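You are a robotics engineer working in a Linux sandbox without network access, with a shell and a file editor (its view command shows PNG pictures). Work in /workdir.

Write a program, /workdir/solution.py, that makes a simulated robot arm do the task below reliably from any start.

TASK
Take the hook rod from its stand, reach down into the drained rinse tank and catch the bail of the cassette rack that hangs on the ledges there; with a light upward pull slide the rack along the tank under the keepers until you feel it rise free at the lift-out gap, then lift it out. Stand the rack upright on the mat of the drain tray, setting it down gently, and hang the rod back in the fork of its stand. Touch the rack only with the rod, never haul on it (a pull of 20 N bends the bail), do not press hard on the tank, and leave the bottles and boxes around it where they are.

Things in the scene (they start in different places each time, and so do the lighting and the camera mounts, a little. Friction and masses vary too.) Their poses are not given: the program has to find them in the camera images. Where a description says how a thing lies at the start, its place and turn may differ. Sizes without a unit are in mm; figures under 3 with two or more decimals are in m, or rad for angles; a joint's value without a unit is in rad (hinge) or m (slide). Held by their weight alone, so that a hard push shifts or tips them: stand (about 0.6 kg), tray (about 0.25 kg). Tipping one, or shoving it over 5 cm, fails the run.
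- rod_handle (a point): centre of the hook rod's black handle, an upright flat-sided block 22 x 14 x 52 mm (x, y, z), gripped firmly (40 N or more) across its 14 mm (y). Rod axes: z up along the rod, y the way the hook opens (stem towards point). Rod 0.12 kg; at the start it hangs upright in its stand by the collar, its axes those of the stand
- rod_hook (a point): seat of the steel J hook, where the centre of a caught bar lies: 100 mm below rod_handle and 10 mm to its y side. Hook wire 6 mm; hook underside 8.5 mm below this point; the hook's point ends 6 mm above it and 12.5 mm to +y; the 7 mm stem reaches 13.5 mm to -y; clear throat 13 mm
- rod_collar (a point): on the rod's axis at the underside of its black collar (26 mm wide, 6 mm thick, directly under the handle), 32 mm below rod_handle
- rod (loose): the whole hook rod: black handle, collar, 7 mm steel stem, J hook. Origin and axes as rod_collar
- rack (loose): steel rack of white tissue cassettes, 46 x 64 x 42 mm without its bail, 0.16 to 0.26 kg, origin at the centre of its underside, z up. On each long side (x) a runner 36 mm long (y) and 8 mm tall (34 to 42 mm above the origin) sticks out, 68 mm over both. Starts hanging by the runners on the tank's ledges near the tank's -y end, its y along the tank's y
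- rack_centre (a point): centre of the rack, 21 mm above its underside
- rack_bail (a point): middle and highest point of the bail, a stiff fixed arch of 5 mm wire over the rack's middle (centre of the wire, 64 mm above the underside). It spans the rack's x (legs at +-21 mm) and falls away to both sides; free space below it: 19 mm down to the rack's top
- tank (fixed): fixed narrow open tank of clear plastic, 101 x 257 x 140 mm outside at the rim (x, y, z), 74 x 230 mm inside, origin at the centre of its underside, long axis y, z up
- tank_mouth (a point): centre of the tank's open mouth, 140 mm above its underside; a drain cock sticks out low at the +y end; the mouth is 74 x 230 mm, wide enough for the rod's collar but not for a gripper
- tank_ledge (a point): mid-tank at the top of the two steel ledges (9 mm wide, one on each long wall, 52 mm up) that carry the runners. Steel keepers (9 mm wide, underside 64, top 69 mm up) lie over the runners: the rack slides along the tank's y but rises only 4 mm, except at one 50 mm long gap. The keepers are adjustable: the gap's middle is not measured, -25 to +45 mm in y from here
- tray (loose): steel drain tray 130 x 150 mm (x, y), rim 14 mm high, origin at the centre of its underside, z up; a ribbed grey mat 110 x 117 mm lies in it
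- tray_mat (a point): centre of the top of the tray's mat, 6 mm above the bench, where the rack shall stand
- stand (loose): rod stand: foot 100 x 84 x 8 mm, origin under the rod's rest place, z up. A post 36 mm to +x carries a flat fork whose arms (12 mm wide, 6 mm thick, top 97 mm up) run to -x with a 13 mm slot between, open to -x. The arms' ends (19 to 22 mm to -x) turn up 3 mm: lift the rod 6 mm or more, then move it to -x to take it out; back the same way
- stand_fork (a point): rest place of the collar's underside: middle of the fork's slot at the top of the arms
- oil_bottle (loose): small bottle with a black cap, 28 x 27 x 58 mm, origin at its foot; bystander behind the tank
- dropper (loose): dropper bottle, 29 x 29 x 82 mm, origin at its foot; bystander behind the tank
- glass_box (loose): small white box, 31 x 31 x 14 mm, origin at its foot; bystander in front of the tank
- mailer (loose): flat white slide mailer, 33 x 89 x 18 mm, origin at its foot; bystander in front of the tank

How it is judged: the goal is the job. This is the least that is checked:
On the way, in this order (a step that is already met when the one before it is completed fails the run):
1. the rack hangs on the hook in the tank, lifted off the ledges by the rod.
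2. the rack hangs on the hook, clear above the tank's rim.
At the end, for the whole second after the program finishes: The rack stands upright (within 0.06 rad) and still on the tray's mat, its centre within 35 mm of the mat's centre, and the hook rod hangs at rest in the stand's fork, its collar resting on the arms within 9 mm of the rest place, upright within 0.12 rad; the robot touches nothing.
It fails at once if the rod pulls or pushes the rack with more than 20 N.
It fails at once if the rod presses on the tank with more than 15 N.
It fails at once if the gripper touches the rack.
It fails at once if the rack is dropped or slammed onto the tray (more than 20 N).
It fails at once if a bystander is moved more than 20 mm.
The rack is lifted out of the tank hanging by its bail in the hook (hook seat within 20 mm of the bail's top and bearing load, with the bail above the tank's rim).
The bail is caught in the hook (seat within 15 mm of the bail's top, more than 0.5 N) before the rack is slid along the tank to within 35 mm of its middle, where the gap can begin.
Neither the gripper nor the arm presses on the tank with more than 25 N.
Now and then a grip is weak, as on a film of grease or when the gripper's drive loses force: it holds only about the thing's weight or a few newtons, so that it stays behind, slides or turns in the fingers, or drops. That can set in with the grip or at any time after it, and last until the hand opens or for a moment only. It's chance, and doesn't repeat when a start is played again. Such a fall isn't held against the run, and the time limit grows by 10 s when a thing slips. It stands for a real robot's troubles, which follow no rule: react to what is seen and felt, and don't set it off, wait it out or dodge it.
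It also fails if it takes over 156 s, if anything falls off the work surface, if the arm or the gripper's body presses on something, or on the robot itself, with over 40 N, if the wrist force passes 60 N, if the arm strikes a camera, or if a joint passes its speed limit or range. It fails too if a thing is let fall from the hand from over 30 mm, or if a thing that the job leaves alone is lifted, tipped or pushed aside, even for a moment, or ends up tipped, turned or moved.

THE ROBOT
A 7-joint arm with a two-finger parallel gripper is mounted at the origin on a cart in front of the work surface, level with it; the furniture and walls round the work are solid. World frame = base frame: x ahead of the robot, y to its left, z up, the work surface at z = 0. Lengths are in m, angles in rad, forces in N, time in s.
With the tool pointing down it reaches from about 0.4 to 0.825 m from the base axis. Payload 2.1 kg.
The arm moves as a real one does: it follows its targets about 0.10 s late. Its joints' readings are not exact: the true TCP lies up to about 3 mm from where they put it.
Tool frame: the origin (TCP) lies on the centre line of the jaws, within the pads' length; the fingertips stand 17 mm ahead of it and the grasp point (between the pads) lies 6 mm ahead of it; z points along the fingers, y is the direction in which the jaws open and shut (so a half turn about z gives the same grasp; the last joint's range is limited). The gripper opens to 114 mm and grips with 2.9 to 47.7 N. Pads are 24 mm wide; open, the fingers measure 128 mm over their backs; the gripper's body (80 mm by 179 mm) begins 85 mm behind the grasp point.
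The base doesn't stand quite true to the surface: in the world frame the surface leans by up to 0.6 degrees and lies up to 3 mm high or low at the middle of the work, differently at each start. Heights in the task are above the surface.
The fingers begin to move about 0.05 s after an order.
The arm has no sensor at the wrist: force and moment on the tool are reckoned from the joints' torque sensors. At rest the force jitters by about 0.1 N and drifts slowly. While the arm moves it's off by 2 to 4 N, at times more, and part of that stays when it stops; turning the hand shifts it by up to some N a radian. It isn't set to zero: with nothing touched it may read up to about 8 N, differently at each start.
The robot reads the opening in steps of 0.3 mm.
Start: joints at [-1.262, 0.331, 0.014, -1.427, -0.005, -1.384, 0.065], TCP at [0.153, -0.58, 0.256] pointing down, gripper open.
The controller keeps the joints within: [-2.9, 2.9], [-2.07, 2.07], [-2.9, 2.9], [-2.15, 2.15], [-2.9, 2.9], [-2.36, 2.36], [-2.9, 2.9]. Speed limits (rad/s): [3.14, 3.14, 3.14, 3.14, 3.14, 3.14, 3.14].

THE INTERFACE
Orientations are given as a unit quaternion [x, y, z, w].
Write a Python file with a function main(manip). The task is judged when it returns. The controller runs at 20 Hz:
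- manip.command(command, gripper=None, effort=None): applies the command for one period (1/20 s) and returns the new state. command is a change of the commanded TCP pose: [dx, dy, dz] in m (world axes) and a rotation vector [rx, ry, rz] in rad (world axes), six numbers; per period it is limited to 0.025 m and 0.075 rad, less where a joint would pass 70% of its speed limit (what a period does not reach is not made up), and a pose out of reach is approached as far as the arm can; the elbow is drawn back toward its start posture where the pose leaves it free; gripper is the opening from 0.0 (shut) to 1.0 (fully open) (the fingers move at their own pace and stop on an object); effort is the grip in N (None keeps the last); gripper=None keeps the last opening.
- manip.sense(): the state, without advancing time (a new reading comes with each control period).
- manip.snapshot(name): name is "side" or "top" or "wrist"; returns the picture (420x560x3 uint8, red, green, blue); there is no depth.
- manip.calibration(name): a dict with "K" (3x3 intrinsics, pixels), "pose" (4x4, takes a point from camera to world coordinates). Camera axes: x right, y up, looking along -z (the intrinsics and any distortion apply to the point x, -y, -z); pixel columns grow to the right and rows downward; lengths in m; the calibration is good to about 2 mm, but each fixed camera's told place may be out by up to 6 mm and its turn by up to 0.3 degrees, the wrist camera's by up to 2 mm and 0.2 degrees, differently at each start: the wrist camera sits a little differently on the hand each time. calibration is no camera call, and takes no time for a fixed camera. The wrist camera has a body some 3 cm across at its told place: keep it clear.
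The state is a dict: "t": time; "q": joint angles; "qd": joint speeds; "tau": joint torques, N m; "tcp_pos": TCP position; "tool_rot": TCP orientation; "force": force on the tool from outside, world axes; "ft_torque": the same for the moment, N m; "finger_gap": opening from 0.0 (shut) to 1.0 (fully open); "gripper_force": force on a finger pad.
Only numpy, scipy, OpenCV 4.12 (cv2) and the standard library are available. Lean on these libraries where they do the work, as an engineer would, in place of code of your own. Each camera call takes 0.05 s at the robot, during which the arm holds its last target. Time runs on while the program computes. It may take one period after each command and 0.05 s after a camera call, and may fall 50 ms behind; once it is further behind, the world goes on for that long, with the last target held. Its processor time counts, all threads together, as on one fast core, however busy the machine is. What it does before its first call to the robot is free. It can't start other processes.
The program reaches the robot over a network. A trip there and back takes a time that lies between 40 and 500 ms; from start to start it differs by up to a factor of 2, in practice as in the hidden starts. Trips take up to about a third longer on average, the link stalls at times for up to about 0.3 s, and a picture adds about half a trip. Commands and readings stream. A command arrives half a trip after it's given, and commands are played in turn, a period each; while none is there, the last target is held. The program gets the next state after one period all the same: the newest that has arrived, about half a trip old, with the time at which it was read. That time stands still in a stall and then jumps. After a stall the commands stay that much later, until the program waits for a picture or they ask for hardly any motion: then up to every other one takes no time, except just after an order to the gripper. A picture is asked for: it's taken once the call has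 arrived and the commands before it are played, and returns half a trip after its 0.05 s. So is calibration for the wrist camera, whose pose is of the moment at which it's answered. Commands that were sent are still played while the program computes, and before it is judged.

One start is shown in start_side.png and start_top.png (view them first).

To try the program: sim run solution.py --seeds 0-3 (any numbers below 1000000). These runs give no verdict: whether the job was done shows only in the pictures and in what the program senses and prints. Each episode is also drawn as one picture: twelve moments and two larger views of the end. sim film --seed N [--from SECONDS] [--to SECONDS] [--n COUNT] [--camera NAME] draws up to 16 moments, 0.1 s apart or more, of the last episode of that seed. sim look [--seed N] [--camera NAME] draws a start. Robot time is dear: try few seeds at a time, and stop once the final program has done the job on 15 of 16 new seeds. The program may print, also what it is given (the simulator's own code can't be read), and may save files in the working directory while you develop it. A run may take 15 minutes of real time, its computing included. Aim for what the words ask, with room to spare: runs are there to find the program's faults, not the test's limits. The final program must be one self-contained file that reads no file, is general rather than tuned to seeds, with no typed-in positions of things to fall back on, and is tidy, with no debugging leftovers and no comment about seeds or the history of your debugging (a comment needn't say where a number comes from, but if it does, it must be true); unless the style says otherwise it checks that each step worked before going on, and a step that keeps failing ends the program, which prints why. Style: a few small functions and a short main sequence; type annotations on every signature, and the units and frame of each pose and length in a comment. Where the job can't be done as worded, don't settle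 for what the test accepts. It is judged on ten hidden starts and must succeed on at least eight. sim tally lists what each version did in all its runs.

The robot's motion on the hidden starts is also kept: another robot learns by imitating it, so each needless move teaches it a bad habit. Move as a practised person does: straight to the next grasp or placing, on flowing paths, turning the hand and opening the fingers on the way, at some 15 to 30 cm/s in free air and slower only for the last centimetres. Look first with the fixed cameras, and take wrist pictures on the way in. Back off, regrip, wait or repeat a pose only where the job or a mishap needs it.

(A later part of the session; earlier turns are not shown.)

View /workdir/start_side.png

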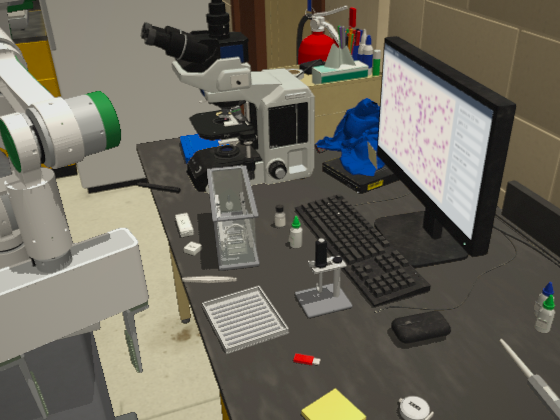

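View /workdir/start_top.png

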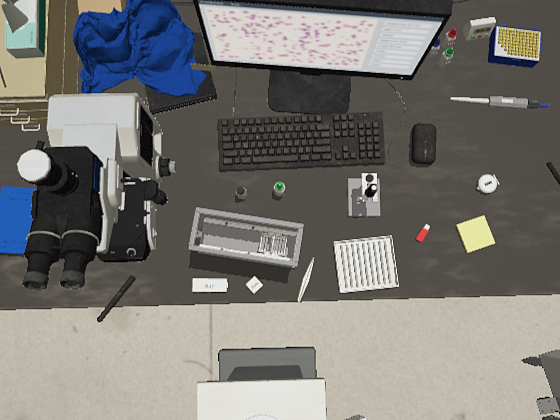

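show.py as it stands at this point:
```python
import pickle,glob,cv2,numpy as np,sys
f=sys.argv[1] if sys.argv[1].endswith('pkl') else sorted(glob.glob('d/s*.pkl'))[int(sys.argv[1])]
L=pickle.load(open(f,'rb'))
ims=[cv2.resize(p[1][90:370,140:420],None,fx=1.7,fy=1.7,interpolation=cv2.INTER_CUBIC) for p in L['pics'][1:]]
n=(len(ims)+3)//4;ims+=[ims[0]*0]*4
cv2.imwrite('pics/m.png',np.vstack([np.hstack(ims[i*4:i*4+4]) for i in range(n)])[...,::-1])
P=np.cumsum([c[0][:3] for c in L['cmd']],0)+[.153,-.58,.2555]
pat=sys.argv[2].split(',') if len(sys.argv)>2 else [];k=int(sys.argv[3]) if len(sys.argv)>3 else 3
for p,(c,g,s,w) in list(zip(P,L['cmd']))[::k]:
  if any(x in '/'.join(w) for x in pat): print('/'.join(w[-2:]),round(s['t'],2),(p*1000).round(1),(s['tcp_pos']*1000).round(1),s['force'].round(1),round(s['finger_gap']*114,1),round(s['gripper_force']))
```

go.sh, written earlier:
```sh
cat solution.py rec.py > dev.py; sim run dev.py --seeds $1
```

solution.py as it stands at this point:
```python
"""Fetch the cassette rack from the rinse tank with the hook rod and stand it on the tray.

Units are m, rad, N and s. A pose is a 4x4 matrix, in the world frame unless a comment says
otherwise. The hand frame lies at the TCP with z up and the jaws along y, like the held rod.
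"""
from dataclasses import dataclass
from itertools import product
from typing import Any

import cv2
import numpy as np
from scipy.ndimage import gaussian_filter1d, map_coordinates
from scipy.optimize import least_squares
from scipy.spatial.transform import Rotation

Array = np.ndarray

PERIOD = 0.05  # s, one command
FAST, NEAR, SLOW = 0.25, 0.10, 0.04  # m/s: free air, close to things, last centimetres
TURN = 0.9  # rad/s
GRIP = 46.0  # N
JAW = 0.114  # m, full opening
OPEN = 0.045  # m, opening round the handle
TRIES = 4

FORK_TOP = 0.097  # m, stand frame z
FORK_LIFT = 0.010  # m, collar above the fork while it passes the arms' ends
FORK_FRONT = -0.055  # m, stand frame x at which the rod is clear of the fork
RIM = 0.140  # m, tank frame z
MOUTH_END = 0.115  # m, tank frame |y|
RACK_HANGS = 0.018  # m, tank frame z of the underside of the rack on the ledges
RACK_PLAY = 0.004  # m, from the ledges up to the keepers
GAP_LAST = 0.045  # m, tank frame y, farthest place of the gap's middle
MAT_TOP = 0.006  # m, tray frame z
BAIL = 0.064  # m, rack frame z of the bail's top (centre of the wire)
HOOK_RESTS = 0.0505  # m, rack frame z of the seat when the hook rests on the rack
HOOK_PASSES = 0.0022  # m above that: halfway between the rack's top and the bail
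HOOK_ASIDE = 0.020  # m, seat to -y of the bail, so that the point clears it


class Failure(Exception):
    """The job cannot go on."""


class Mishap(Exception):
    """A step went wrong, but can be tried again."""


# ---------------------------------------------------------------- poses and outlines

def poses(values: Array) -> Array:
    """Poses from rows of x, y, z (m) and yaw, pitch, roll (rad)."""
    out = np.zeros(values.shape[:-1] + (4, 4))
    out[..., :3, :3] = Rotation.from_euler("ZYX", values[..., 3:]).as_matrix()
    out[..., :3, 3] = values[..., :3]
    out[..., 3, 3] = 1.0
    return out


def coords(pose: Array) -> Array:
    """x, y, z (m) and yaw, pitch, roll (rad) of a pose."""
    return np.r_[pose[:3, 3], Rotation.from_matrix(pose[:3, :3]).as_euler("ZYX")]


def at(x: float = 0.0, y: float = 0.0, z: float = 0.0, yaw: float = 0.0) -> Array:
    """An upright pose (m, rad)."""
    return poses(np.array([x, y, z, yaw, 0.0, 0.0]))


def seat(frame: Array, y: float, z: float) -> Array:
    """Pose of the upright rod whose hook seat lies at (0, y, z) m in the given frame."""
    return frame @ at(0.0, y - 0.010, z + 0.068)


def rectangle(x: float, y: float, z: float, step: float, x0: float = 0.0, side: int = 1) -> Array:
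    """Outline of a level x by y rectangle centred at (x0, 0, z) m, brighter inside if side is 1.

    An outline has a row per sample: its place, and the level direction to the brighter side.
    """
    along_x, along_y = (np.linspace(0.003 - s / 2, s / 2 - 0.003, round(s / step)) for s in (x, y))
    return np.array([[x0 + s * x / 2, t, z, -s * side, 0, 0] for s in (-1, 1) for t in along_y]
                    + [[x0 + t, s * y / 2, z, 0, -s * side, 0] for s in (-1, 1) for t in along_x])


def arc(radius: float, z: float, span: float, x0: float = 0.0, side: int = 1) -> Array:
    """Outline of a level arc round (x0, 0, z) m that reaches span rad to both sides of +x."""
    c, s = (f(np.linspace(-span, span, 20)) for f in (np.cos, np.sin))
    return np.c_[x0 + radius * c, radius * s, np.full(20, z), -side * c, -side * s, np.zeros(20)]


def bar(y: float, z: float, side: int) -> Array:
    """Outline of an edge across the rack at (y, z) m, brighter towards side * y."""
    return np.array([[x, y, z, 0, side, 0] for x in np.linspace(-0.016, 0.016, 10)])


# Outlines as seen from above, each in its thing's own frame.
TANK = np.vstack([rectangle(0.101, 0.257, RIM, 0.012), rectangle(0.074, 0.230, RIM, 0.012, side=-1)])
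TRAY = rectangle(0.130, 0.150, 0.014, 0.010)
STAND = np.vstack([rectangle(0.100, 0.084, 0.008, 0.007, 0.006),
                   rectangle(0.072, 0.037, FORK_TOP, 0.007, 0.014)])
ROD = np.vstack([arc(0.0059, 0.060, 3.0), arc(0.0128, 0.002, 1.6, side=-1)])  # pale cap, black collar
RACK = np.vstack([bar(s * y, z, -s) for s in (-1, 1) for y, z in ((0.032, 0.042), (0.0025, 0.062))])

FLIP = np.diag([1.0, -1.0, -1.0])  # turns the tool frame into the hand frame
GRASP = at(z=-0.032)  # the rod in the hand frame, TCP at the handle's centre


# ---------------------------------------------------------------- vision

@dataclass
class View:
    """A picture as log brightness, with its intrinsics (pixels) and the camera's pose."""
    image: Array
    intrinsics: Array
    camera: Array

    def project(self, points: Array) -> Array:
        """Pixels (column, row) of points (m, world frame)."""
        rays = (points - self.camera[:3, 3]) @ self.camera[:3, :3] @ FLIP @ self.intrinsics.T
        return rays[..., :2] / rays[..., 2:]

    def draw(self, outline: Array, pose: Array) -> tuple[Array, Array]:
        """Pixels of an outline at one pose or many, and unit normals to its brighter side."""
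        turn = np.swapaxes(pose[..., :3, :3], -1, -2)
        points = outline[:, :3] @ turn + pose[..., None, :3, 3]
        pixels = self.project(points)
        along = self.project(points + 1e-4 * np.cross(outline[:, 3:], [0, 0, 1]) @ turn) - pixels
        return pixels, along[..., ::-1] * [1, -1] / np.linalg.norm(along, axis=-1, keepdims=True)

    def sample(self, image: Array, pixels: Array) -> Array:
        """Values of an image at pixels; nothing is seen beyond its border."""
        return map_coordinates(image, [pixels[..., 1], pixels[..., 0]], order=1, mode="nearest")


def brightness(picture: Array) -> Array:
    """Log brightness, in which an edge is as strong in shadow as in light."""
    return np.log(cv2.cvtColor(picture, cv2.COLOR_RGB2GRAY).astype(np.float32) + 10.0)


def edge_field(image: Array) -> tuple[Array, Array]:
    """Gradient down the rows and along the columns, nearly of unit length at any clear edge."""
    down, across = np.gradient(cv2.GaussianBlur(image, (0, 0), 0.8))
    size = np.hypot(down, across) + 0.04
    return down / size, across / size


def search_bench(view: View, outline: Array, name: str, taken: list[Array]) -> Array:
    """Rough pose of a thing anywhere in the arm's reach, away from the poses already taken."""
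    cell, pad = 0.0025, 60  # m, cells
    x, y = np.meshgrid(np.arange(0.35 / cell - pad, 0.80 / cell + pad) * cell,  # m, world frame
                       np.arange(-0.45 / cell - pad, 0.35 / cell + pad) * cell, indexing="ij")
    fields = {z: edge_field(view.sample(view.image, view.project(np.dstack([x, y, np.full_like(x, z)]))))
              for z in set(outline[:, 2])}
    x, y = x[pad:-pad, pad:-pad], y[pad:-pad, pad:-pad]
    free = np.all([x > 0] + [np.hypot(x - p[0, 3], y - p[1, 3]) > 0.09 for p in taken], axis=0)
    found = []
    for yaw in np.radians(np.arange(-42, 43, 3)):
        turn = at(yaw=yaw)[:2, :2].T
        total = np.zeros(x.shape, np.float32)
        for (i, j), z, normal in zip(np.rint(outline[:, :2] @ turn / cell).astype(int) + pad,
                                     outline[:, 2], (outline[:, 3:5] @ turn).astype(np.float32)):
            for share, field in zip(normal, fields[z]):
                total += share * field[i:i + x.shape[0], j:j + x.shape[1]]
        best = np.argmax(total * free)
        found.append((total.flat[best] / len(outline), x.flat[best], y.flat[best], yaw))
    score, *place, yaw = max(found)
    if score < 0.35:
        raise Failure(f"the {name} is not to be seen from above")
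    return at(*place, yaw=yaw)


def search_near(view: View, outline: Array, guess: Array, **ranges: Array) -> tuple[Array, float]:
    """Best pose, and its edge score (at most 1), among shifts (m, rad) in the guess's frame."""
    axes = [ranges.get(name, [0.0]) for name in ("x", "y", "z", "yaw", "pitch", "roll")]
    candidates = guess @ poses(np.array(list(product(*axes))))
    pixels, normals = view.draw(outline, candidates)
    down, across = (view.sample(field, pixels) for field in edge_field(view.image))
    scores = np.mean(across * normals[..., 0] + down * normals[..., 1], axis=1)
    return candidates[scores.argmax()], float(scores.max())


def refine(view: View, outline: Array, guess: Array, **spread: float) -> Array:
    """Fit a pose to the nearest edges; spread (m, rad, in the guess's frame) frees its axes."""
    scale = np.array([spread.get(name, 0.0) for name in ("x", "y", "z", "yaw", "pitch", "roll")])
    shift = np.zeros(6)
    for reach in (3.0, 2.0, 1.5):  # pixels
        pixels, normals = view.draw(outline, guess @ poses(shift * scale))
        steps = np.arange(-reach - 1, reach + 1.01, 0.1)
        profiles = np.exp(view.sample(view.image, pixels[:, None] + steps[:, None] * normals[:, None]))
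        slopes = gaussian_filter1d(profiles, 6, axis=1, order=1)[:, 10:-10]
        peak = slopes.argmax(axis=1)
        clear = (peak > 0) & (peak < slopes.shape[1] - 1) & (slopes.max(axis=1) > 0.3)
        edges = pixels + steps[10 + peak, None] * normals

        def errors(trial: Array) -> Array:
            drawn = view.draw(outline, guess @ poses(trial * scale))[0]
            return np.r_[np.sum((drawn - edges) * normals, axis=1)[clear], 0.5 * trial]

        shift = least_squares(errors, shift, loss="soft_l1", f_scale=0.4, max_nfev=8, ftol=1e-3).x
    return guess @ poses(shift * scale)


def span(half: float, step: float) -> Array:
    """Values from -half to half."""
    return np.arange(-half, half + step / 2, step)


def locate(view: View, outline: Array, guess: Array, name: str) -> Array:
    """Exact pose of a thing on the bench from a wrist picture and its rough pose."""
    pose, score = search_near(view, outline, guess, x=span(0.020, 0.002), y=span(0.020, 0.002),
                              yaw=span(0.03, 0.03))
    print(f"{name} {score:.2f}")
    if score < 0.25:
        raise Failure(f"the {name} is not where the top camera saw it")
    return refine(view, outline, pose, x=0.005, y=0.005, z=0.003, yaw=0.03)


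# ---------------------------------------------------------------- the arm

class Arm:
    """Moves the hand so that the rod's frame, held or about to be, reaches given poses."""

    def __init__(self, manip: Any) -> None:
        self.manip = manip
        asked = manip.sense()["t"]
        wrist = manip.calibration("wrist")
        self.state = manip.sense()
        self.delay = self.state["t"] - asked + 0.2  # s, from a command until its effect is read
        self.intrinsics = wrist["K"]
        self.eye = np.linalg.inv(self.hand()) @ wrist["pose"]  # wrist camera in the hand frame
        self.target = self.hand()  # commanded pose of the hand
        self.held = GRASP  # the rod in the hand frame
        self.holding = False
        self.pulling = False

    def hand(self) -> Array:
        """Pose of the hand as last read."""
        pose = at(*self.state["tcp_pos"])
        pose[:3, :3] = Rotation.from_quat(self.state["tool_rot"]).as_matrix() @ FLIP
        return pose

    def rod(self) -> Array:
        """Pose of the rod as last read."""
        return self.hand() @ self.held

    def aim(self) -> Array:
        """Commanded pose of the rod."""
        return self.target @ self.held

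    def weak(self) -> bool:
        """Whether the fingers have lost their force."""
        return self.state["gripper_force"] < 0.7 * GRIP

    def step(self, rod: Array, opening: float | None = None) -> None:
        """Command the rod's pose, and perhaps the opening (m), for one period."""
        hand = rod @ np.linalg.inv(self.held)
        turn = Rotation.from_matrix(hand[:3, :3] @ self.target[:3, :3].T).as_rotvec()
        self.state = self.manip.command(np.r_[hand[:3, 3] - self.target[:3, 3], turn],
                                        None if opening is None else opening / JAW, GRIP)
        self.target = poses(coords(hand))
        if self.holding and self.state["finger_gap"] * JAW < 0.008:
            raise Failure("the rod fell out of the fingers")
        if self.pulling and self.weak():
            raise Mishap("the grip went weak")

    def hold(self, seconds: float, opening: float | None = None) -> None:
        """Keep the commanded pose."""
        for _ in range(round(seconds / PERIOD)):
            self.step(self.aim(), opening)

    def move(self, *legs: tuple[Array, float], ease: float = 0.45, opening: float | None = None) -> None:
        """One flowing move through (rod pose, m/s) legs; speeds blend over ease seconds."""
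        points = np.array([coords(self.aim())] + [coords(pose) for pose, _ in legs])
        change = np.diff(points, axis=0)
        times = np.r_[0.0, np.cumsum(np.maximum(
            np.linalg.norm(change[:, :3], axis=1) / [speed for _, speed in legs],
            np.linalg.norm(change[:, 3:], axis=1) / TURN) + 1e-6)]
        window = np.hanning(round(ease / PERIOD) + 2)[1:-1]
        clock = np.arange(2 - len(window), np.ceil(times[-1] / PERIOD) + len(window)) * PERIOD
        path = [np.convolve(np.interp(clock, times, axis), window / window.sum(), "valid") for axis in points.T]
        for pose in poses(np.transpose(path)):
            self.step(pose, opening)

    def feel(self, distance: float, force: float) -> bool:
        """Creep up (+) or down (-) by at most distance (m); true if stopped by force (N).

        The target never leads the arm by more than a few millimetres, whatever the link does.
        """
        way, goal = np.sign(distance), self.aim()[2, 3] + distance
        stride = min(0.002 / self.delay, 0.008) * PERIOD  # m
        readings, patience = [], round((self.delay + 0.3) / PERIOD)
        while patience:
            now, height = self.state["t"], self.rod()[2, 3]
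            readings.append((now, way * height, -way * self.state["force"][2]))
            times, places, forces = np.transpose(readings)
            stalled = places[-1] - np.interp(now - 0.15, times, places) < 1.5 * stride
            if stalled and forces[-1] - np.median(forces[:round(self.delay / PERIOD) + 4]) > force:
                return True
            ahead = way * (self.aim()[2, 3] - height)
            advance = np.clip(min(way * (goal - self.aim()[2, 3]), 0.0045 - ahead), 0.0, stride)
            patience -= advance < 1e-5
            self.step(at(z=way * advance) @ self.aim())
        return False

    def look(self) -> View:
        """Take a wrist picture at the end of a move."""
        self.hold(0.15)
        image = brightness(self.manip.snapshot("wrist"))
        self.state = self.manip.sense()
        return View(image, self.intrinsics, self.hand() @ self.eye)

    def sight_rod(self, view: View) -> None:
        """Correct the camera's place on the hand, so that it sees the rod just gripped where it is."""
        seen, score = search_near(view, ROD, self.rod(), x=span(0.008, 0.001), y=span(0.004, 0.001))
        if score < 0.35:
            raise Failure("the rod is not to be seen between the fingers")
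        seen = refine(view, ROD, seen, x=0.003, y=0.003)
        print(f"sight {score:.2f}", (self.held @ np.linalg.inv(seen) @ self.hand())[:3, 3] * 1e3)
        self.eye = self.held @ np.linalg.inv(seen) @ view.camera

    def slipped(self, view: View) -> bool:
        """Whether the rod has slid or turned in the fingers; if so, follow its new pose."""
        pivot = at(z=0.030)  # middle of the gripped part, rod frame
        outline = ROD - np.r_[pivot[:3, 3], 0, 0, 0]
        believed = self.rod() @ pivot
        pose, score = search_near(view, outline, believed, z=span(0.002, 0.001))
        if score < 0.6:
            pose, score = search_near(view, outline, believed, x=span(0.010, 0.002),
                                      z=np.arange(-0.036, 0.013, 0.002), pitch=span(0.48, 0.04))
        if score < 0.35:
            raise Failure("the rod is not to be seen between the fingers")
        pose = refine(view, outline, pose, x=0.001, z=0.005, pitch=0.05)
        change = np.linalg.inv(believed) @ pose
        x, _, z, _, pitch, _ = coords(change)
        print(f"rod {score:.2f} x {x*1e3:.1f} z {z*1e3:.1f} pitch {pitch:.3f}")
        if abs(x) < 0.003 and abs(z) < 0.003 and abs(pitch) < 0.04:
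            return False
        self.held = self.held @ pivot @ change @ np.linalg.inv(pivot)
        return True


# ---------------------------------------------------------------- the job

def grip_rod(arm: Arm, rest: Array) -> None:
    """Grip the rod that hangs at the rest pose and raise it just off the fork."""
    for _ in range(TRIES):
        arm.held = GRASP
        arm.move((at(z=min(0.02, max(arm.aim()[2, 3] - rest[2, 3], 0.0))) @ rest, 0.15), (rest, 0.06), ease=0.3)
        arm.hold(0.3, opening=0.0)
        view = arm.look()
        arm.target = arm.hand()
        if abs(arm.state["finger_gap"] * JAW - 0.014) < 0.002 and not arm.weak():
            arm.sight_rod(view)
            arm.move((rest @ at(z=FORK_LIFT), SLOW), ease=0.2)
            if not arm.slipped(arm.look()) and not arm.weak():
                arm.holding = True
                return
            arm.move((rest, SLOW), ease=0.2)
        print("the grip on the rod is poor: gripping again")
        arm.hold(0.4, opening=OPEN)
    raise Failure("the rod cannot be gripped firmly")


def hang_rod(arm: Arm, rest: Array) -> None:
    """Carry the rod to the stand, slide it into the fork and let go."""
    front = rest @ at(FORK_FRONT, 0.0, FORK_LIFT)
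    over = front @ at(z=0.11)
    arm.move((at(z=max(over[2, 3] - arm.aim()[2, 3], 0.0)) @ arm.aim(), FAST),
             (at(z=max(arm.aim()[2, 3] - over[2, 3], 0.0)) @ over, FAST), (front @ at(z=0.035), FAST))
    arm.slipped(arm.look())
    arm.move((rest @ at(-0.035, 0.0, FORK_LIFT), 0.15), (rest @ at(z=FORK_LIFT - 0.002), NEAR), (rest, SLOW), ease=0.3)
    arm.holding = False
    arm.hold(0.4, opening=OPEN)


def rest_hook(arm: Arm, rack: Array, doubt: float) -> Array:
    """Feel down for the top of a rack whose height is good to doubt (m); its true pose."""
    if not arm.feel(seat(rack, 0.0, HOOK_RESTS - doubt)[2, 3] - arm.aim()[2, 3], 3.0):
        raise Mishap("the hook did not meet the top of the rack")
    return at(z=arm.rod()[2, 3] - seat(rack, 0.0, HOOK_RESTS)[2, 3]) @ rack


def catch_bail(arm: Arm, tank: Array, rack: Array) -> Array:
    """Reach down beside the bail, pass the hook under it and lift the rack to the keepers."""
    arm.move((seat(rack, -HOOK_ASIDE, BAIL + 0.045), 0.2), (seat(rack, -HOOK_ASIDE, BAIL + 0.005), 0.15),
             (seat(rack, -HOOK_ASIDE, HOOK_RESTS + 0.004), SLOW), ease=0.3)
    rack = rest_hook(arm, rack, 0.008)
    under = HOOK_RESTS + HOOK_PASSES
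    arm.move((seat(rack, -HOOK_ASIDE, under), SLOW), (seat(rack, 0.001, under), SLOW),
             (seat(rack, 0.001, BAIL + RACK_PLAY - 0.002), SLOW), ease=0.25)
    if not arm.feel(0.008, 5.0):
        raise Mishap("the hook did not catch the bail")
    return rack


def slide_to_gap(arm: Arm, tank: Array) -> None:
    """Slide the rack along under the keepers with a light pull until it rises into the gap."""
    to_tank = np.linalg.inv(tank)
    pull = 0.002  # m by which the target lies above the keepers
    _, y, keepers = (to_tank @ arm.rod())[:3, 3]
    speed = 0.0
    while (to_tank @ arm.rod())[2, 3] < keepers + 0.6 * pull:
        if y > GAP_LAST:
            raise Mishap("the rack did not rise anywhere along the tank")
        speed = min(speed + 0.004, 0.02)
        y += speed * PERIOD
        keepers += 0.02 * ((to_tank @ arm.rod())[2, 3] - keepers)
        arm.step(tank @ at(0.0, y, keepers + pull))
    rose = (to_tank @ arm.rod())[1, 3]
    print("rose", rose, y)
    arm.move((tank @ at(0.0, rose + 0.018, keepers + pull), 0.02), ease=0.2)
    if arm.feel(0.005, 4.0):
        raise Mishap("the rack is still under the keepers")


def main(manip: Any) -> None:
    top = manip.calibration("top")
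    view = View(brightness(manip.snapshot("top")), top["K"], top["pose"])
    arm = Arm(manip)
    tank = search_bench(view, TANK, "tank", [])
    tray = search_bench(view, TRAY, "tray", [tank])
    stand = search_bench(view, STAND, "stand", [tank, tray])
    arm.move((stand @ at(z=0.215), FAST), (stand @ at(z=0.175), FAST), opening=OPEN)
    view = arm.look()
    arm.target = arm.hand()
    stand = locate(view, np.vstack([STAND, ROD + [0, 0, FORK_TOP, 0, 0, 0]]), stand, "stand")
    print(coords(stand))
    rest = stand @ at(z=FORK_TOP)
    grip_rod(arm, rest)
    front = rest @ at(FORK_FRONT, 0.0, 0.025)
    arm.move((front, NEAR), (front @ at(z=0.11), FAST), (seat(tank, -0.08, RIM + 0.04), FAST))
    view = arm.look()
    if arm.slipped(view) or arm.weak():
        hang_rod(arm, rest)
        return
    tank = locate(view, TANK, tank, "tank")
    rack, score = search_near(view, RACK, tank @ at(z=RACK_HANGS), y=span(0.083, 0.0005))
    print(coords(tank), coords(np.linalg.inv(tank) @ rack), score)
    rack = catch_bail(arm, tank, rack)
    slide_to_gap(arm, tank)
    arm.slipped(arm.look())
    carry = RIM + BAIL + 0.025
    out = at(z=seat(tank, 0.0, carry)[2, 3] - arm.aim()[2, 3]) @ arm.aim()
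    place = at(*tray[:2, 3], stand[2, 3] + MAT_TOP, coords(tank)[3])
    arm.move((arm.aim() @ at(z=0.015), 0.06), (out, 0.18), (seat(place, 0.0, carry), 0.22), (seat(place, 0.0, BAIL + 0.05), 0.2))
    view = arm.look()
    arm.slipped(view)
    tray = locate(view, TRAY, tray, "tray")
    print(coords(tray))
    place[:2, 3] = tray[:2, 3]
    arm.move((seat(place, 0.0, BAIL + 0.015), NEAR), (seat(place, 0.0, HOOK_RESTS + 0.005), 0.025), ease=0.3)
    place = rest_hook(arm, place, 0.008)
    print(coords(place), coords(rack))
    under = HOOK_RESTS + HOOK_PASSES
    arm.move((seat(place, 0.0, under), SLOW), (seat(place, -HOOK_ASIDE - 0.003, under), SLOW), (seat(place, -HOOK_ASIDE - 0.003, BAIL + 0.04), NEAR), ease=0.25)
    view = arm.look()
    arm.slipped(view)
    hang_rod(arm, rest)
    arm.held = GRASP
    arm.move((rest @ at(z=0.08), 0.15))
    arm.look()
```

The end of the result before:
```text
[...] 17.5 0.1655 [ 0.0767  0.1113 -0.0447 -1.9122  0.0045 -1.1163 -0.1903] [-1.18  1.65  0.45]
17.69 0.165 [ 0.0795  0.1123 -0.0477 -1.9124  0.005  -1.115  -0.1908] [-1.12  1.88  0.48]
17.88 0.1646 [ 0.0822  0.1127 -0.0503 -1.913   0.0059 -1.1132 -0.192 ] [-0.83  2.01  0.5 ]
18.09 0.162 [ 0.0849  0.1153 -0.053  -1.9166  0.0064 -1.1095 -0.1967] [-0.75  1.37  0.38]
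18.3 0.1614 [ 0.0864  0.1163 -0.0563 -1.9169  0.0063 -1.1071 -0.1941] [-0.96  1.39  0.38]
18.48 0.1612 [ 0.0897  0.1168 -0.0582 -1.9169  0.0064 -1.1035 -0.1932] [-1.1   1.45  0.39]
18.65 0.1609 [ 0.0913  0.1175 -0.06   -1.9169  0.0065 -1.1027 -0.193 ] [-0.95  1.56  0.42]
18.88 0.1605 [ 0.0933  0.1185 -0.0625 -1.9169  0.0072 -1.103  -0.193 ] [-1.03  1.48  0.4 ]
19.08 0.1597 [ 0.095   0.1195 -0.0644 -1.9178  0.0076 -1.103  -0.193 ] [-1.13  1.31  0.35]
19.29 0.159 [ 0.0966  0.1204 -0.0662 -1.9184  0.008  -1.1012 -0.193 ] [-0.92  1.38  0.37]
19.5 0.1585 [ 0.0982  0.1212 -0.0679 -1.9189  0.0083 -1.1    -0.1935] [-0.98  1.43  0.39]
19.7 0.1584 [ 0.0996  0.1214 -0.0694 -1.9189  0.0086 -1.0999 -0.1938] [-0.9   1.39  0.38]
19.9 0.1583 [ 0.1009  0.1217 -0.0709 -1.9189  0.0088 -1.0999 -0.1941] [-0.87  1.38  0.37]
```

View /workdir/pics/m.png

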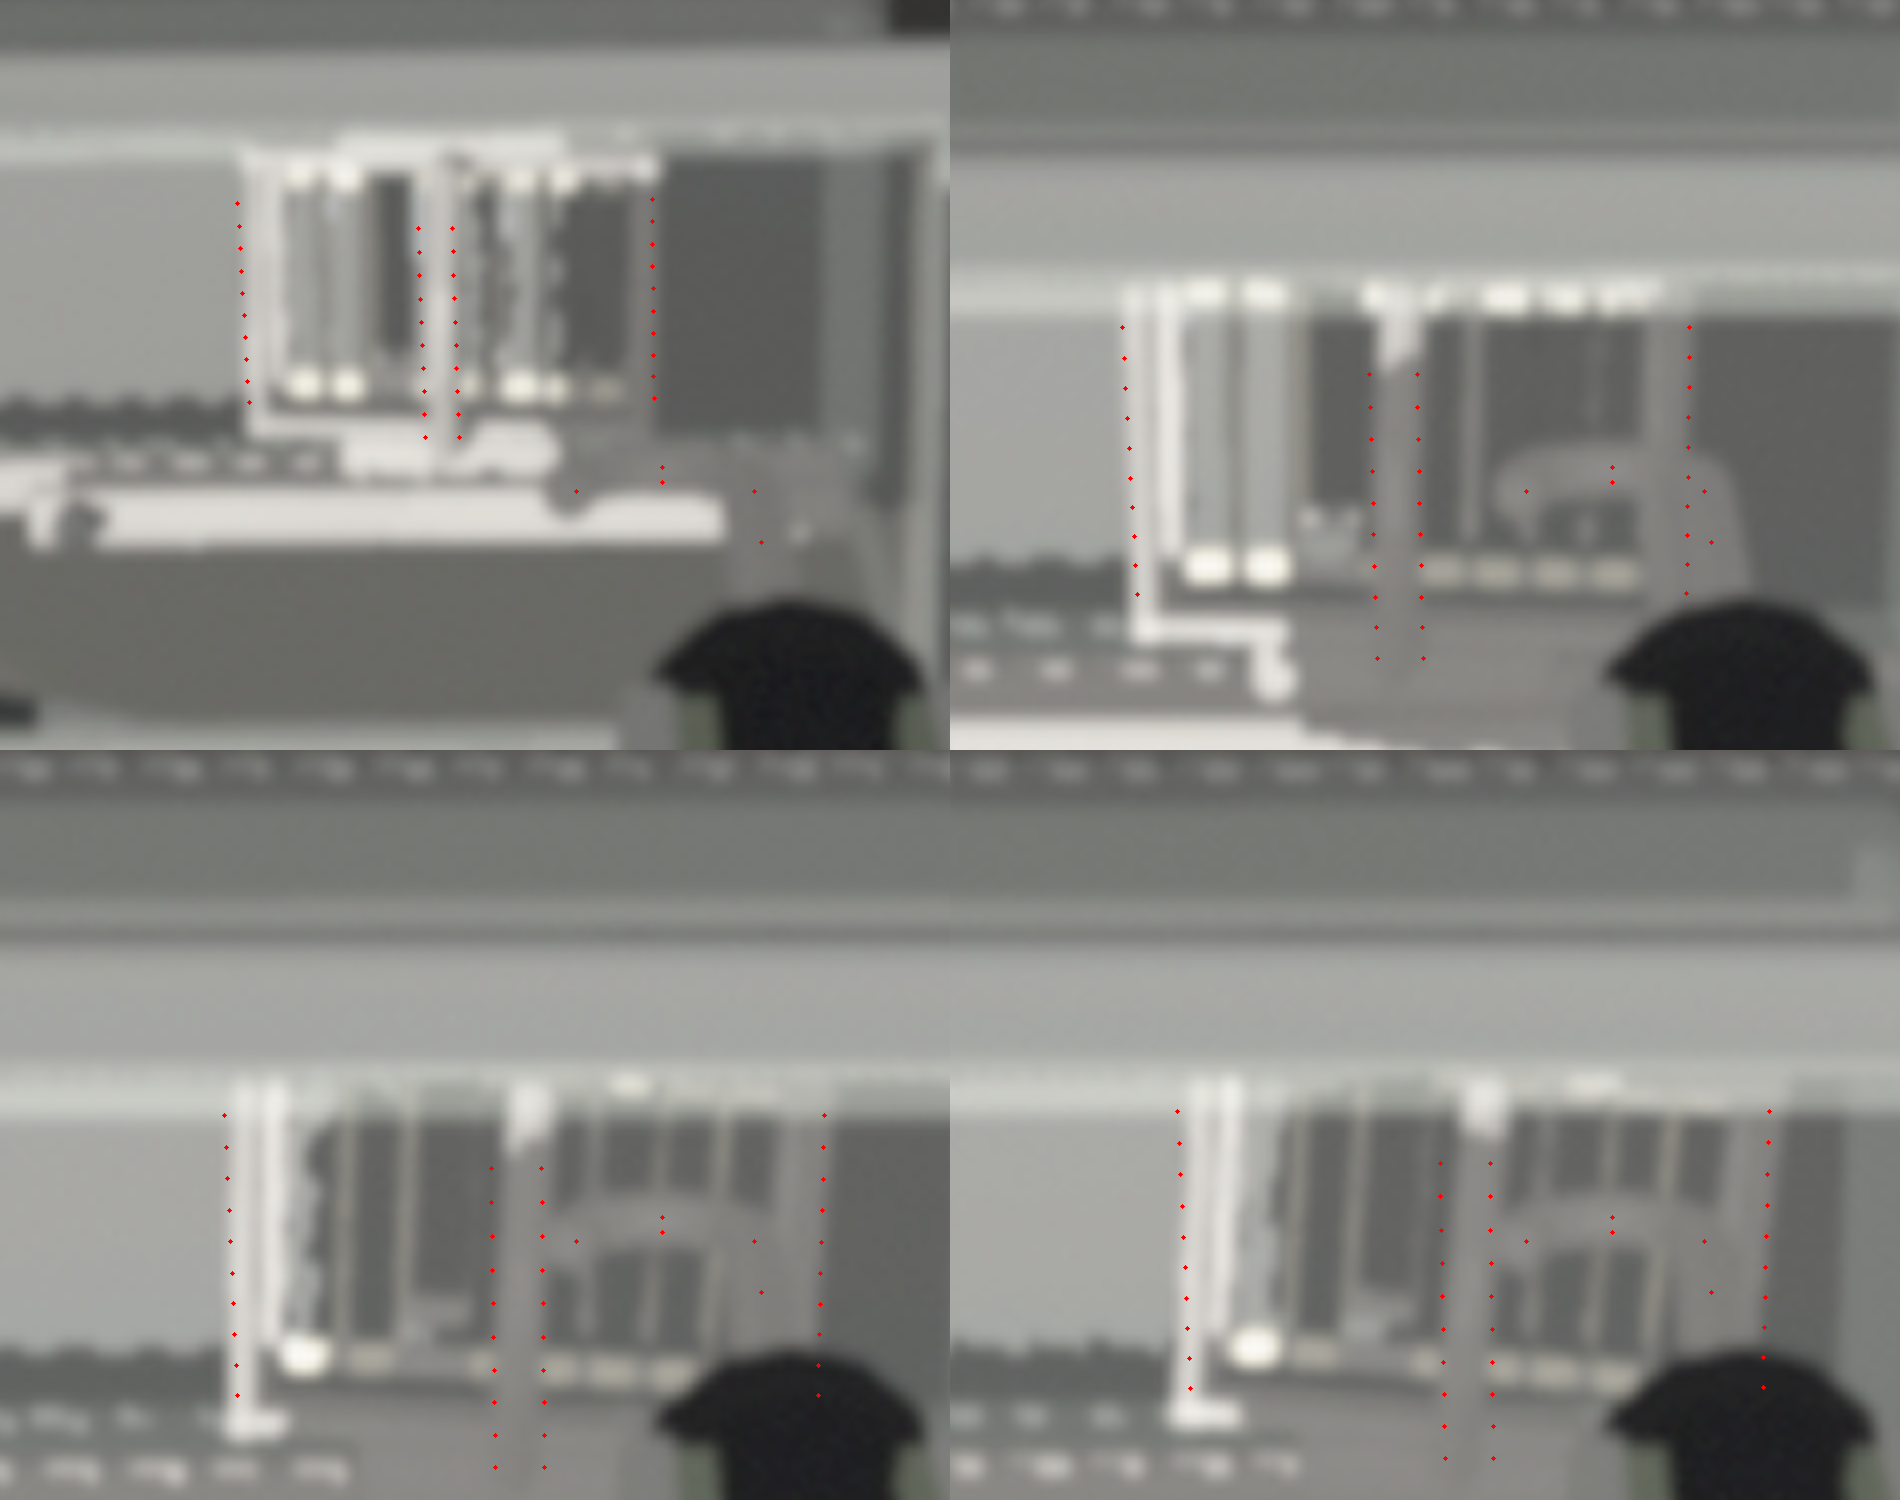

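```bash
cd /workdir; python3 - <<'E'
s=open('solution.py').read()
a=s.index("def rest_hook(");b=s.index("def slide_to_gap")
s=s[:a]+'''def catch_bail(arm: Arm, rack: Array) -> float:
    """Reach down beside the bail, pass the hook under it and lift the rack to the keepers."""
    arm.move((seat(rack, -HOOK_ASIDE, BAIL + 0.045), 0.2), (seat(rack, -HOOK_ASIDE, BAIL + 0.005), 0.12),
             (seat(rack, -HOOK_ASIDE, HOOK_UNDER + 0.003), SLOW), (seat(rack, -0.014, HOOK_UNDER), 0.03),
             (seat(rack, 0.001, HOOK_UNDER), 0.03), (seat(rack, 0.001, BAIL + RACK_PLAY - 0.004), 0.03), ease=0.25)
    arm.hold(arm.delay)
    if not arm.feel(0.014, 4.5):
        raise Mishap("the hook did not catch the bail")
    return arm.rod()[2, 3] - seat(rack, 0.0, BAIL + RACK_PLAY)[2, 3]


'''+s[b:]
s=s.replace('''HOOK_RESTS = 0.0505  # m, rack frame z of the seat when the hook rests on the rack
HOOK_PASSES = 0.0022  # m above that: halfway between the rack's top and the bail
HOOK_ASIDE = 0.020 ''','''HOOK_UNDER = 0.0495  # m, rack frame z of the seat while the hook's point passes under the bail
HOOK_ASIDE = 0.019 ''')
s=s.replace("stride = min(0.002 / self.delay, 0.008) * PERIOD","stride = min(0.0014 / self.delay, 0.008) * PERIOD").replace("0.0045 - ahead","0.003 - ahead")
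s=s.replace("    rack = catch_bail(arm, tank, rack)\n","    err = catch_bail(arm, rack)\n    print('height error', err)\n")
s=s.replace("pull = 0.002 ","pull = 0.0015 ")
a=s.index("    place[:2, 3] = tray[:2, 3]");b=s.index("    view = arm.look()\n    arm.slipped(view)\n    hang_rod")
s=s[:a]+'''    place[:3, 3] = tray[:3, 3] + [0, 0, MAT_TOP + err]
    arm.move((seat(place, 0.0, BAIL + 0.012), NEAR), (seat(place, 0.0, HOOK_UNDER), 0.015), (seat(place, -0.014, HOOK_UNDER), 0.03),
             (seat(place, -HOOK_ASIDE - 0.002, HOOK_UNDER + 0.004), 0.03), (seat(place, -HOOK_ASIDE - 0.002, BAIL + 0.04), NEAR), ease=0.25)
'''+s[b:]
open('solution.py','w').write(s)
E
sh go.sh 0; python3 show.py -1 catch,slide
```

View /workdir/pics/m.png

```text
seed 0: ran (41.88 s, 0.4 s of it while the program computed)
  peaks (forces smoothed over 0.04 s; joint_speed as a share of its limit): {'wrist_N': 33.45, 'joint_speed': 0.22}
  printed:
    stand 0.67
    [ 0.4464 -0.307  -0.0009 -0.0332  0.      0.    ]
    sight 0.75 [ 0.5369 -0.2431  0.    ]
    rod 0.74 x 0.4 z 0.8 pitch -0.005
    rod 0.74 x 0.4 z 0.7 pitch -0.006
    tank 0.44
    [0.4378 0.0614 0.0052 0.2197 0.     0.    ] [-0.    -0.052  0.018 -0.     0.     0.   ] 0.6574660029639119
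    height error -0.0034514341403741045
    rose 0.01179767554767483 0.03453549088435605
    rod 0.72 x 0.6 z 1.3 pitch -0.004
    rod 0.76 x 0.5 z 0.8 pitch -0.005
    tray 0.68
    [ 0.6103 -0.3168  0.0037 -0.1862  0.      0.    ]
    rod 0.76 x 0.6 z 1.1 pitch -0.002
    rod 0.76 x 0.4 z 0.8 pitch -0.005
    /workdir/d/s1799214721.07_34488_4652.pkl
seed 0 drawn, picture: /workdir/pics/film_8_0.png
1 run
catch_bail/move 11.38 [462.7 -26.1 270.3] [464.5 -28.6 280.8] [-10.4  -4.2  -5.2] 13.8 46
catch_bail/move 11.53 [458.1 -20.2 242.6] [464.5 -28.6 280.8] [-10.3  -4.1  -5.3] 13.8 46
catch_bail/move 11.68 [456.3 -18.  220.7] [464.5 -28.6 280.8] [-10.2  -3.9  -5.1] 13.8 46
catch_bail/move 11.82 [456.3 -18.  202.9] [464.5 -28.3 280.3] [-9.7 -4.1 -4.4] 13.8 46
catch_bail/move 11.95 [456.3 -18.  190.4] [463.5 -26.3 265.5] [-7.  -4.9 -3.6] 13.8 46
catch_bail/move 12.13 [456.3 -18.  184.2] [456.5 -20.4 233.3] [-9.3 -4.8 -4.2] 13.8 46
catch_bail/move 12.26 [456.3 -17.8 178.4] [456.9 -17.5 216.8] [-11.3  -3.   -3.6] 13.8 46
catch_bail/move 12.43 [455.7 -15.3 174.8] [457.1 -18.1 197.5] [-8.6 -4.9 -5.1] 13.8 46
catch_bail/move 12.57 [454.8 -11.3 173.5] [456.6 -18.2 188.1] [-8.2 -3.5 -3.1] 13.8 46
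catch_bail/move 12.71 [453.8  -6.9 173.5] [456.8 -18.2 182.7] [-8.4 -4.1 -3.3] 13.8 46
catch_bail/move 12.87 [452.9  -2.5 173.5] [456.3 -17.5 177. ] [-8.3 -5.3 -3.1] 13.8 46
catch_bail/move 13.03 [452.1   1.1 174.3] [455.4 -14.5 174.2] [-8.3 -6.7 -3.5] 13.8 46
catch_bail/move 13.18 [452.    1.6 178.3] [454.4  -9.6 173.2] [-8.9 -5.6 -3.7] 13.8 46
catch_bail/move 13.31 [452.    1.6 182.8] [453.6  -5.5 172.7] [-10.1  -7.4  -5. ] 13.8 46
catch_bail/move 13.48 [452.    1.6 186.9] [452.4  -0.7 172.6] [-11.3  -5.   -4.8] 13.8 46
catch_bail/move 13.62 [452.    1.6 188. ] [450.9   1.3 173.9] [-8.8 -5.9 -5.5] 13.8 46
catch_bail/hold 13.78 [452.    1.6 188. ] [449.1   1.  178.5] [-7.9 -4.2 -6.1] 13.8 46
catch_bail/hold 13.93 [452.    1.6 188. ] [451.3   1.3 183.5] [-10.9  -4.5  -7.4] 13.8 46
catch_bail/hold 14.08 [452.    1.6 188. ] [451.7   1.3 186.8] [-10.1  -3.5  -7.6] 13.8 46
catch_bail/hold 14.23 [452.    1.6 188. ] [451.4   1.4 187.3] [ -9.9  -3.8 -10.5] 13.8 46
catch_bail/feel 14.38 [452.    1.6 188.2] [451.3   1.4 187.5] [ -9.1  -4.1 -13.9] 13.8 46
catch_bail/feel 14.51 [452.    1.6 188.5] [451.2   1.4 187.5] [ -8.7  -4.3 -15.4] 13.8 46
catch_bail/feel 14.67 [452.    1.6 188.9] [451.3   1.5 187.6] [ -8.7  -4.4 -16.4] 13.8 46
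catch_bail/feel 14.82 [452.    1.6 189.2] [451.4   1.5 187.6] [ -8.8  -4.4 -17.2] 13.8 46
catch_bail/feel 14.97 [452.    1.6 189.5] [451.4   1.5 187.6] [ -8.7  -4.5 -18.7] 13.8 46
catch_bail/feel 15.1 [452.    1.6 189.8] [451.4   1.5 187.7] [ -8.4  -4.4 -20.4] 13.8 46
slide_to_gap 15.28 [451.9   1.7 190. ] [451.3   1.5 187.8] [ -8.   -4.8 -23.3] 13.8 46
slide_to_gap 15.41 [451.4   4.  190. ] [451.2   1.5 187.9] [ -7.7  -5.  -26. ] 13.8 46
slide_to_gap 15.58 [450.7   7.  190. ] [451.1   1.5 188. ] [ -6.9  -5.3 -30. ] 13.8 46
slide_to_gap 15.72 [450.1   9.9 190. ] [451.1   1.5 188.1] [ -5.9  -4.9 -31.6] 13.8 46
slide_to_gap 15.84 [449.4  12.8 190.1] [451.1   1.7 188.1] [ -6.5  -5.6 -32. ] 13.8 46
slide_to_gap 16.02 [448.8  15.7 190.1] [451.    2.1 188.1] [ -6.   -5.9 -32.5] 13.8 46
slide_to_gap 16.17 [448.1  18.7 190.1] [450.7   2.1 188.2] [ -5.1  -5.5 -34. ] 13.8 46
slide_to_gap 16.33 [447.5  21.6 190.1] [450.7   2.9 188.3] [ -6.3  -7.2 -34.3] 13.8 46
slide_to_gap 16.4 [446.8  24.5 190.1] [450.7   3.2 188.3] [ -6.5  -8.3 -36. ] 13.8 46
slide_to_gap 16.62 [446.2  27.5 190.2] [449.5   5.7 188.3] [ -6.9  -8.8 -34.1] 13.8 46
slide_to_gap 16.78 [445.5  30.4 190.2] [448.5   8.5 188.3] [ -7.3  -9.7 -33.3] 13.8 46
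slide_to_gap 16.93 [444.9  33.3 190.2] [447.7  11.3 188.4] [ -6.5 -11.5 -31.9] 13.8 46
slide_to_gap 17.07 [444.2  36.2 190.2] [447.   14.  188.4] [ -6.7  -9.7 -29.3] 13.8 46
slide_to_gap 17.23 [443.6  39.2 190.3] [446.2  17.1 188.4] [ -7.9 -10.8 -30.3] 13.8 46
slide_to_gap 17.36 [442.9  42.1 190.3] [445.7  19.5 188.5] [ -7.9 -11.5 -31.1] 13.8 46
slide_to_gap 17.53 [442.3  45.  190.3] [444.9  22.9 188.5] [ -8.9 -13.2 -32.7] 13.8 46
slide_to_gap 17.68 [441.6  47.9 190.4] [444.4  25.7 188.6] [ -9.7 -11.7 -32.7] 13.8 46
slide_to_gap 17.81 [440.9  50.9 190.4] [443.9  28.3 188.6] [ -9.3  -9.2 -30.9] 13.8 46
slide_to_gap 17.97 [440.3  53.8 190.4] [443.2  31.4 188.7] [ -7.4 -10.1 -30. ] 13.8 46
slide_to_gap 18.13 [439.6  56.7 190.4] [442.6  34.7 188.7] [ -6.6  -9.4 -30. ] 13.8 46
slide_to_gap 18.28 [439.   59.7 190.5] [441.9  37.6 188.7] [ -7.  -10.9 -31.3] 13.8 46
slide_to_gap 18.43 [438.3  62.6 190.5] [441.4  40.4 188.7] [ -8.  -11.8 -29.9] 13.8 46
slide_to_gap 18.57 [437.7  65.5 190.5] [440.7  43.3 188.7] [ -7.  -11.  -28.7] 13.8 46
slide_to_gap 18.68 [437.   68.4 190.6] [440.3  45.4 188.8] [ -8.7  -9.6 -30.2] 13.8 46
slide_to_gap 18.88 [436.4  71.4 190.6] [439.5  49.2 188.8] [ -7.3 -11.3 -31. ] 13.8 46
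slide_to_gap 19.02 [435.7  74.3 190.6] [438.9  51.9 188.8] [ -7.1 -11.9 -30.9] 13.8 46
slide_to_gap 19.18 [435.1  77.2 190.6] [438.2  55.2 188.8] [ -8.1  -9.8 -31.1] 13.8 46
slide_to_gap 19.32 [434.4  80.2 190.7] [437.6  57.9 188.8] [ -8.5 -10.1 -31.3] 13.8 46
slide_to_gap 19.48 [433.8  83.1 190.7] [437.   61.  188.8] [ -7.7  -9.9 -30.6] 13.8 46
slide_to_gap 19.62 [433.1  86.  190.7] [436.4  63.8 188.9] [ -6.4  -8.8 -29.5] 13.8 46
slide_to_gap 19.77 [432.4  88.9 190.7] [435.8  66.8 188.9] [ -7.6  -9.6 -29.1] 13.8 46
slide_to_gap 19.93 [431.8  91.9 190.8] [435.2  69.9 189. ] [ -8.   -9.7 -29.3] 13.8 46
slide_to_gap 20.08 [431.1  94.8 190.8] [434.5  73.2 189.6] [ -7.9  -7.8 -24.3] 13.8 46
slide_to_gap/move 20.23 [431.5  93.3 190.8] [434.8  88.9 194.4] [-9.6 -6.7 -8.2] 13.8 46
slide_to_gap/move 20.35 [432.1  90.7 190.8] [434.3  91.3 195. ] [-9.2 -6.7 -7. ] 13.8 46
slide_to_gap/feel 20.52 [432.2  90.2 190.9] [433.2  94.1 193.9] [-6.7 -7.  -7. ] 13.8 46
slide_to_gap/feel 20.67 [432.2  90.2 191.2] [431.8  96.  192.9] [-7.  -5.3 -7.4] 13.8 46
slide_to_gap/feel 20.82 [432.2  90.2 191.6] [432.1  93.4 192.4] [-9.1 -4.4 -5.3] 13.8 46
slide_to_gap/feel 20.97 [432.2  90.2 191.9] [432.2  90.9 191.7] [-9.5 -3.6 -6.7] 13.8 46
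slide_to_gap/feel 21.13 [432.2  90.2 192.2] [432.2  90.  191.1] [-9.6 -3.4 -6.2] 13.8 46
slide_to_gap/feel 21.28 [432.2  90.2 192.6] [432.3  89.6 191. ] [-9.6 -2.7 -5.3] 13.8 46
slide_to_gap/feel 21.43 [432.2  90.2 192.9] [432.1  89.5 190.9] [-9.1 -2.4 -5.3] 13.8 46
slide_to_gap/feel 21.55 [432.2  90.2 193.2] [431.9  89.8 190.9] [-9.4 -2.2 -6.1] 13.8 46
slide_to_gap/feel 21.71 [432.2  90.2 193.6] [431.6  89.8 191.4] [-9.3 -2.8 -7.4] 13.8 46
slide_to_gap/feel 21.87 [432.2  90.2 193.9] [432.   89.8 192.3] [-8.8 -2.9 -6.6] 13.8 46
slide_to_gap/feel 22.03 [432.2  90.2 194.2] [432.1  90.1 192.9] [-9.3 -2.7 -6.7] 13.8 46
slide_to_gap/feel 22.15 [432.2  90.2 194.6] [432.1  90.1 193.2] [-9.3 -3.  -7.1] 13.8 46
slide_to_gap/feel 22.32 [432.2  90.2 194.9] [432.2  89.9 193.6] [-9.2 -3.  -7.5] 13.8 46
slide_to_gap/feel 22.47 [432.2  90.2 195.2] [432.1  90.  193.9] [-9.1 -2.7 -7.4] 13.8 46
slide_to_gap/feel 22.62 [432.2  90.2 195.6] [432.1  90.  194.3] [-8.9 -3.2 -7.7] 13.8 46
slide_to_gap/feel 22.77 [432.2  90.2 195.8] [432.1  89.9 194.6] [-8.5 -3.5 -8.2] 13.8 46
slide_to_gap/feel 22.93 [432.2  90.2 195.8] [432.1  90.  194.9] [-8.8 -2.9 -8. ] 13.8 46
slide_to_gap/feel 23.03 [432.2  90.2 195.8] [432.1  90.1 195.1] [-8.8 -4.  -7.5] 13.8 46
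slide_to_gap/feel 23.2 [432.2  90.2 195.8] [432.1  89.9 195.4] [-9.3 -3.9 -7.8] 13.8 46
slide_to_gap/feel 23.36 [432.2  90.2 195.8] [432.1  89.9 195.6] [-9.1 -3.8 -7.7] 13.8 46
slide_to_gap/feel 23.51 [432.2  90.2 195.8] [432.1  90.  195.7] [-9.2 -3.6 -7.5] 13.8 46
slide_to_gap/feel 23.68 [432.2  90.2 195.8] [432.1  89.9 195.7] [-9.4 -4.5 -7.5] 13.8 46
```

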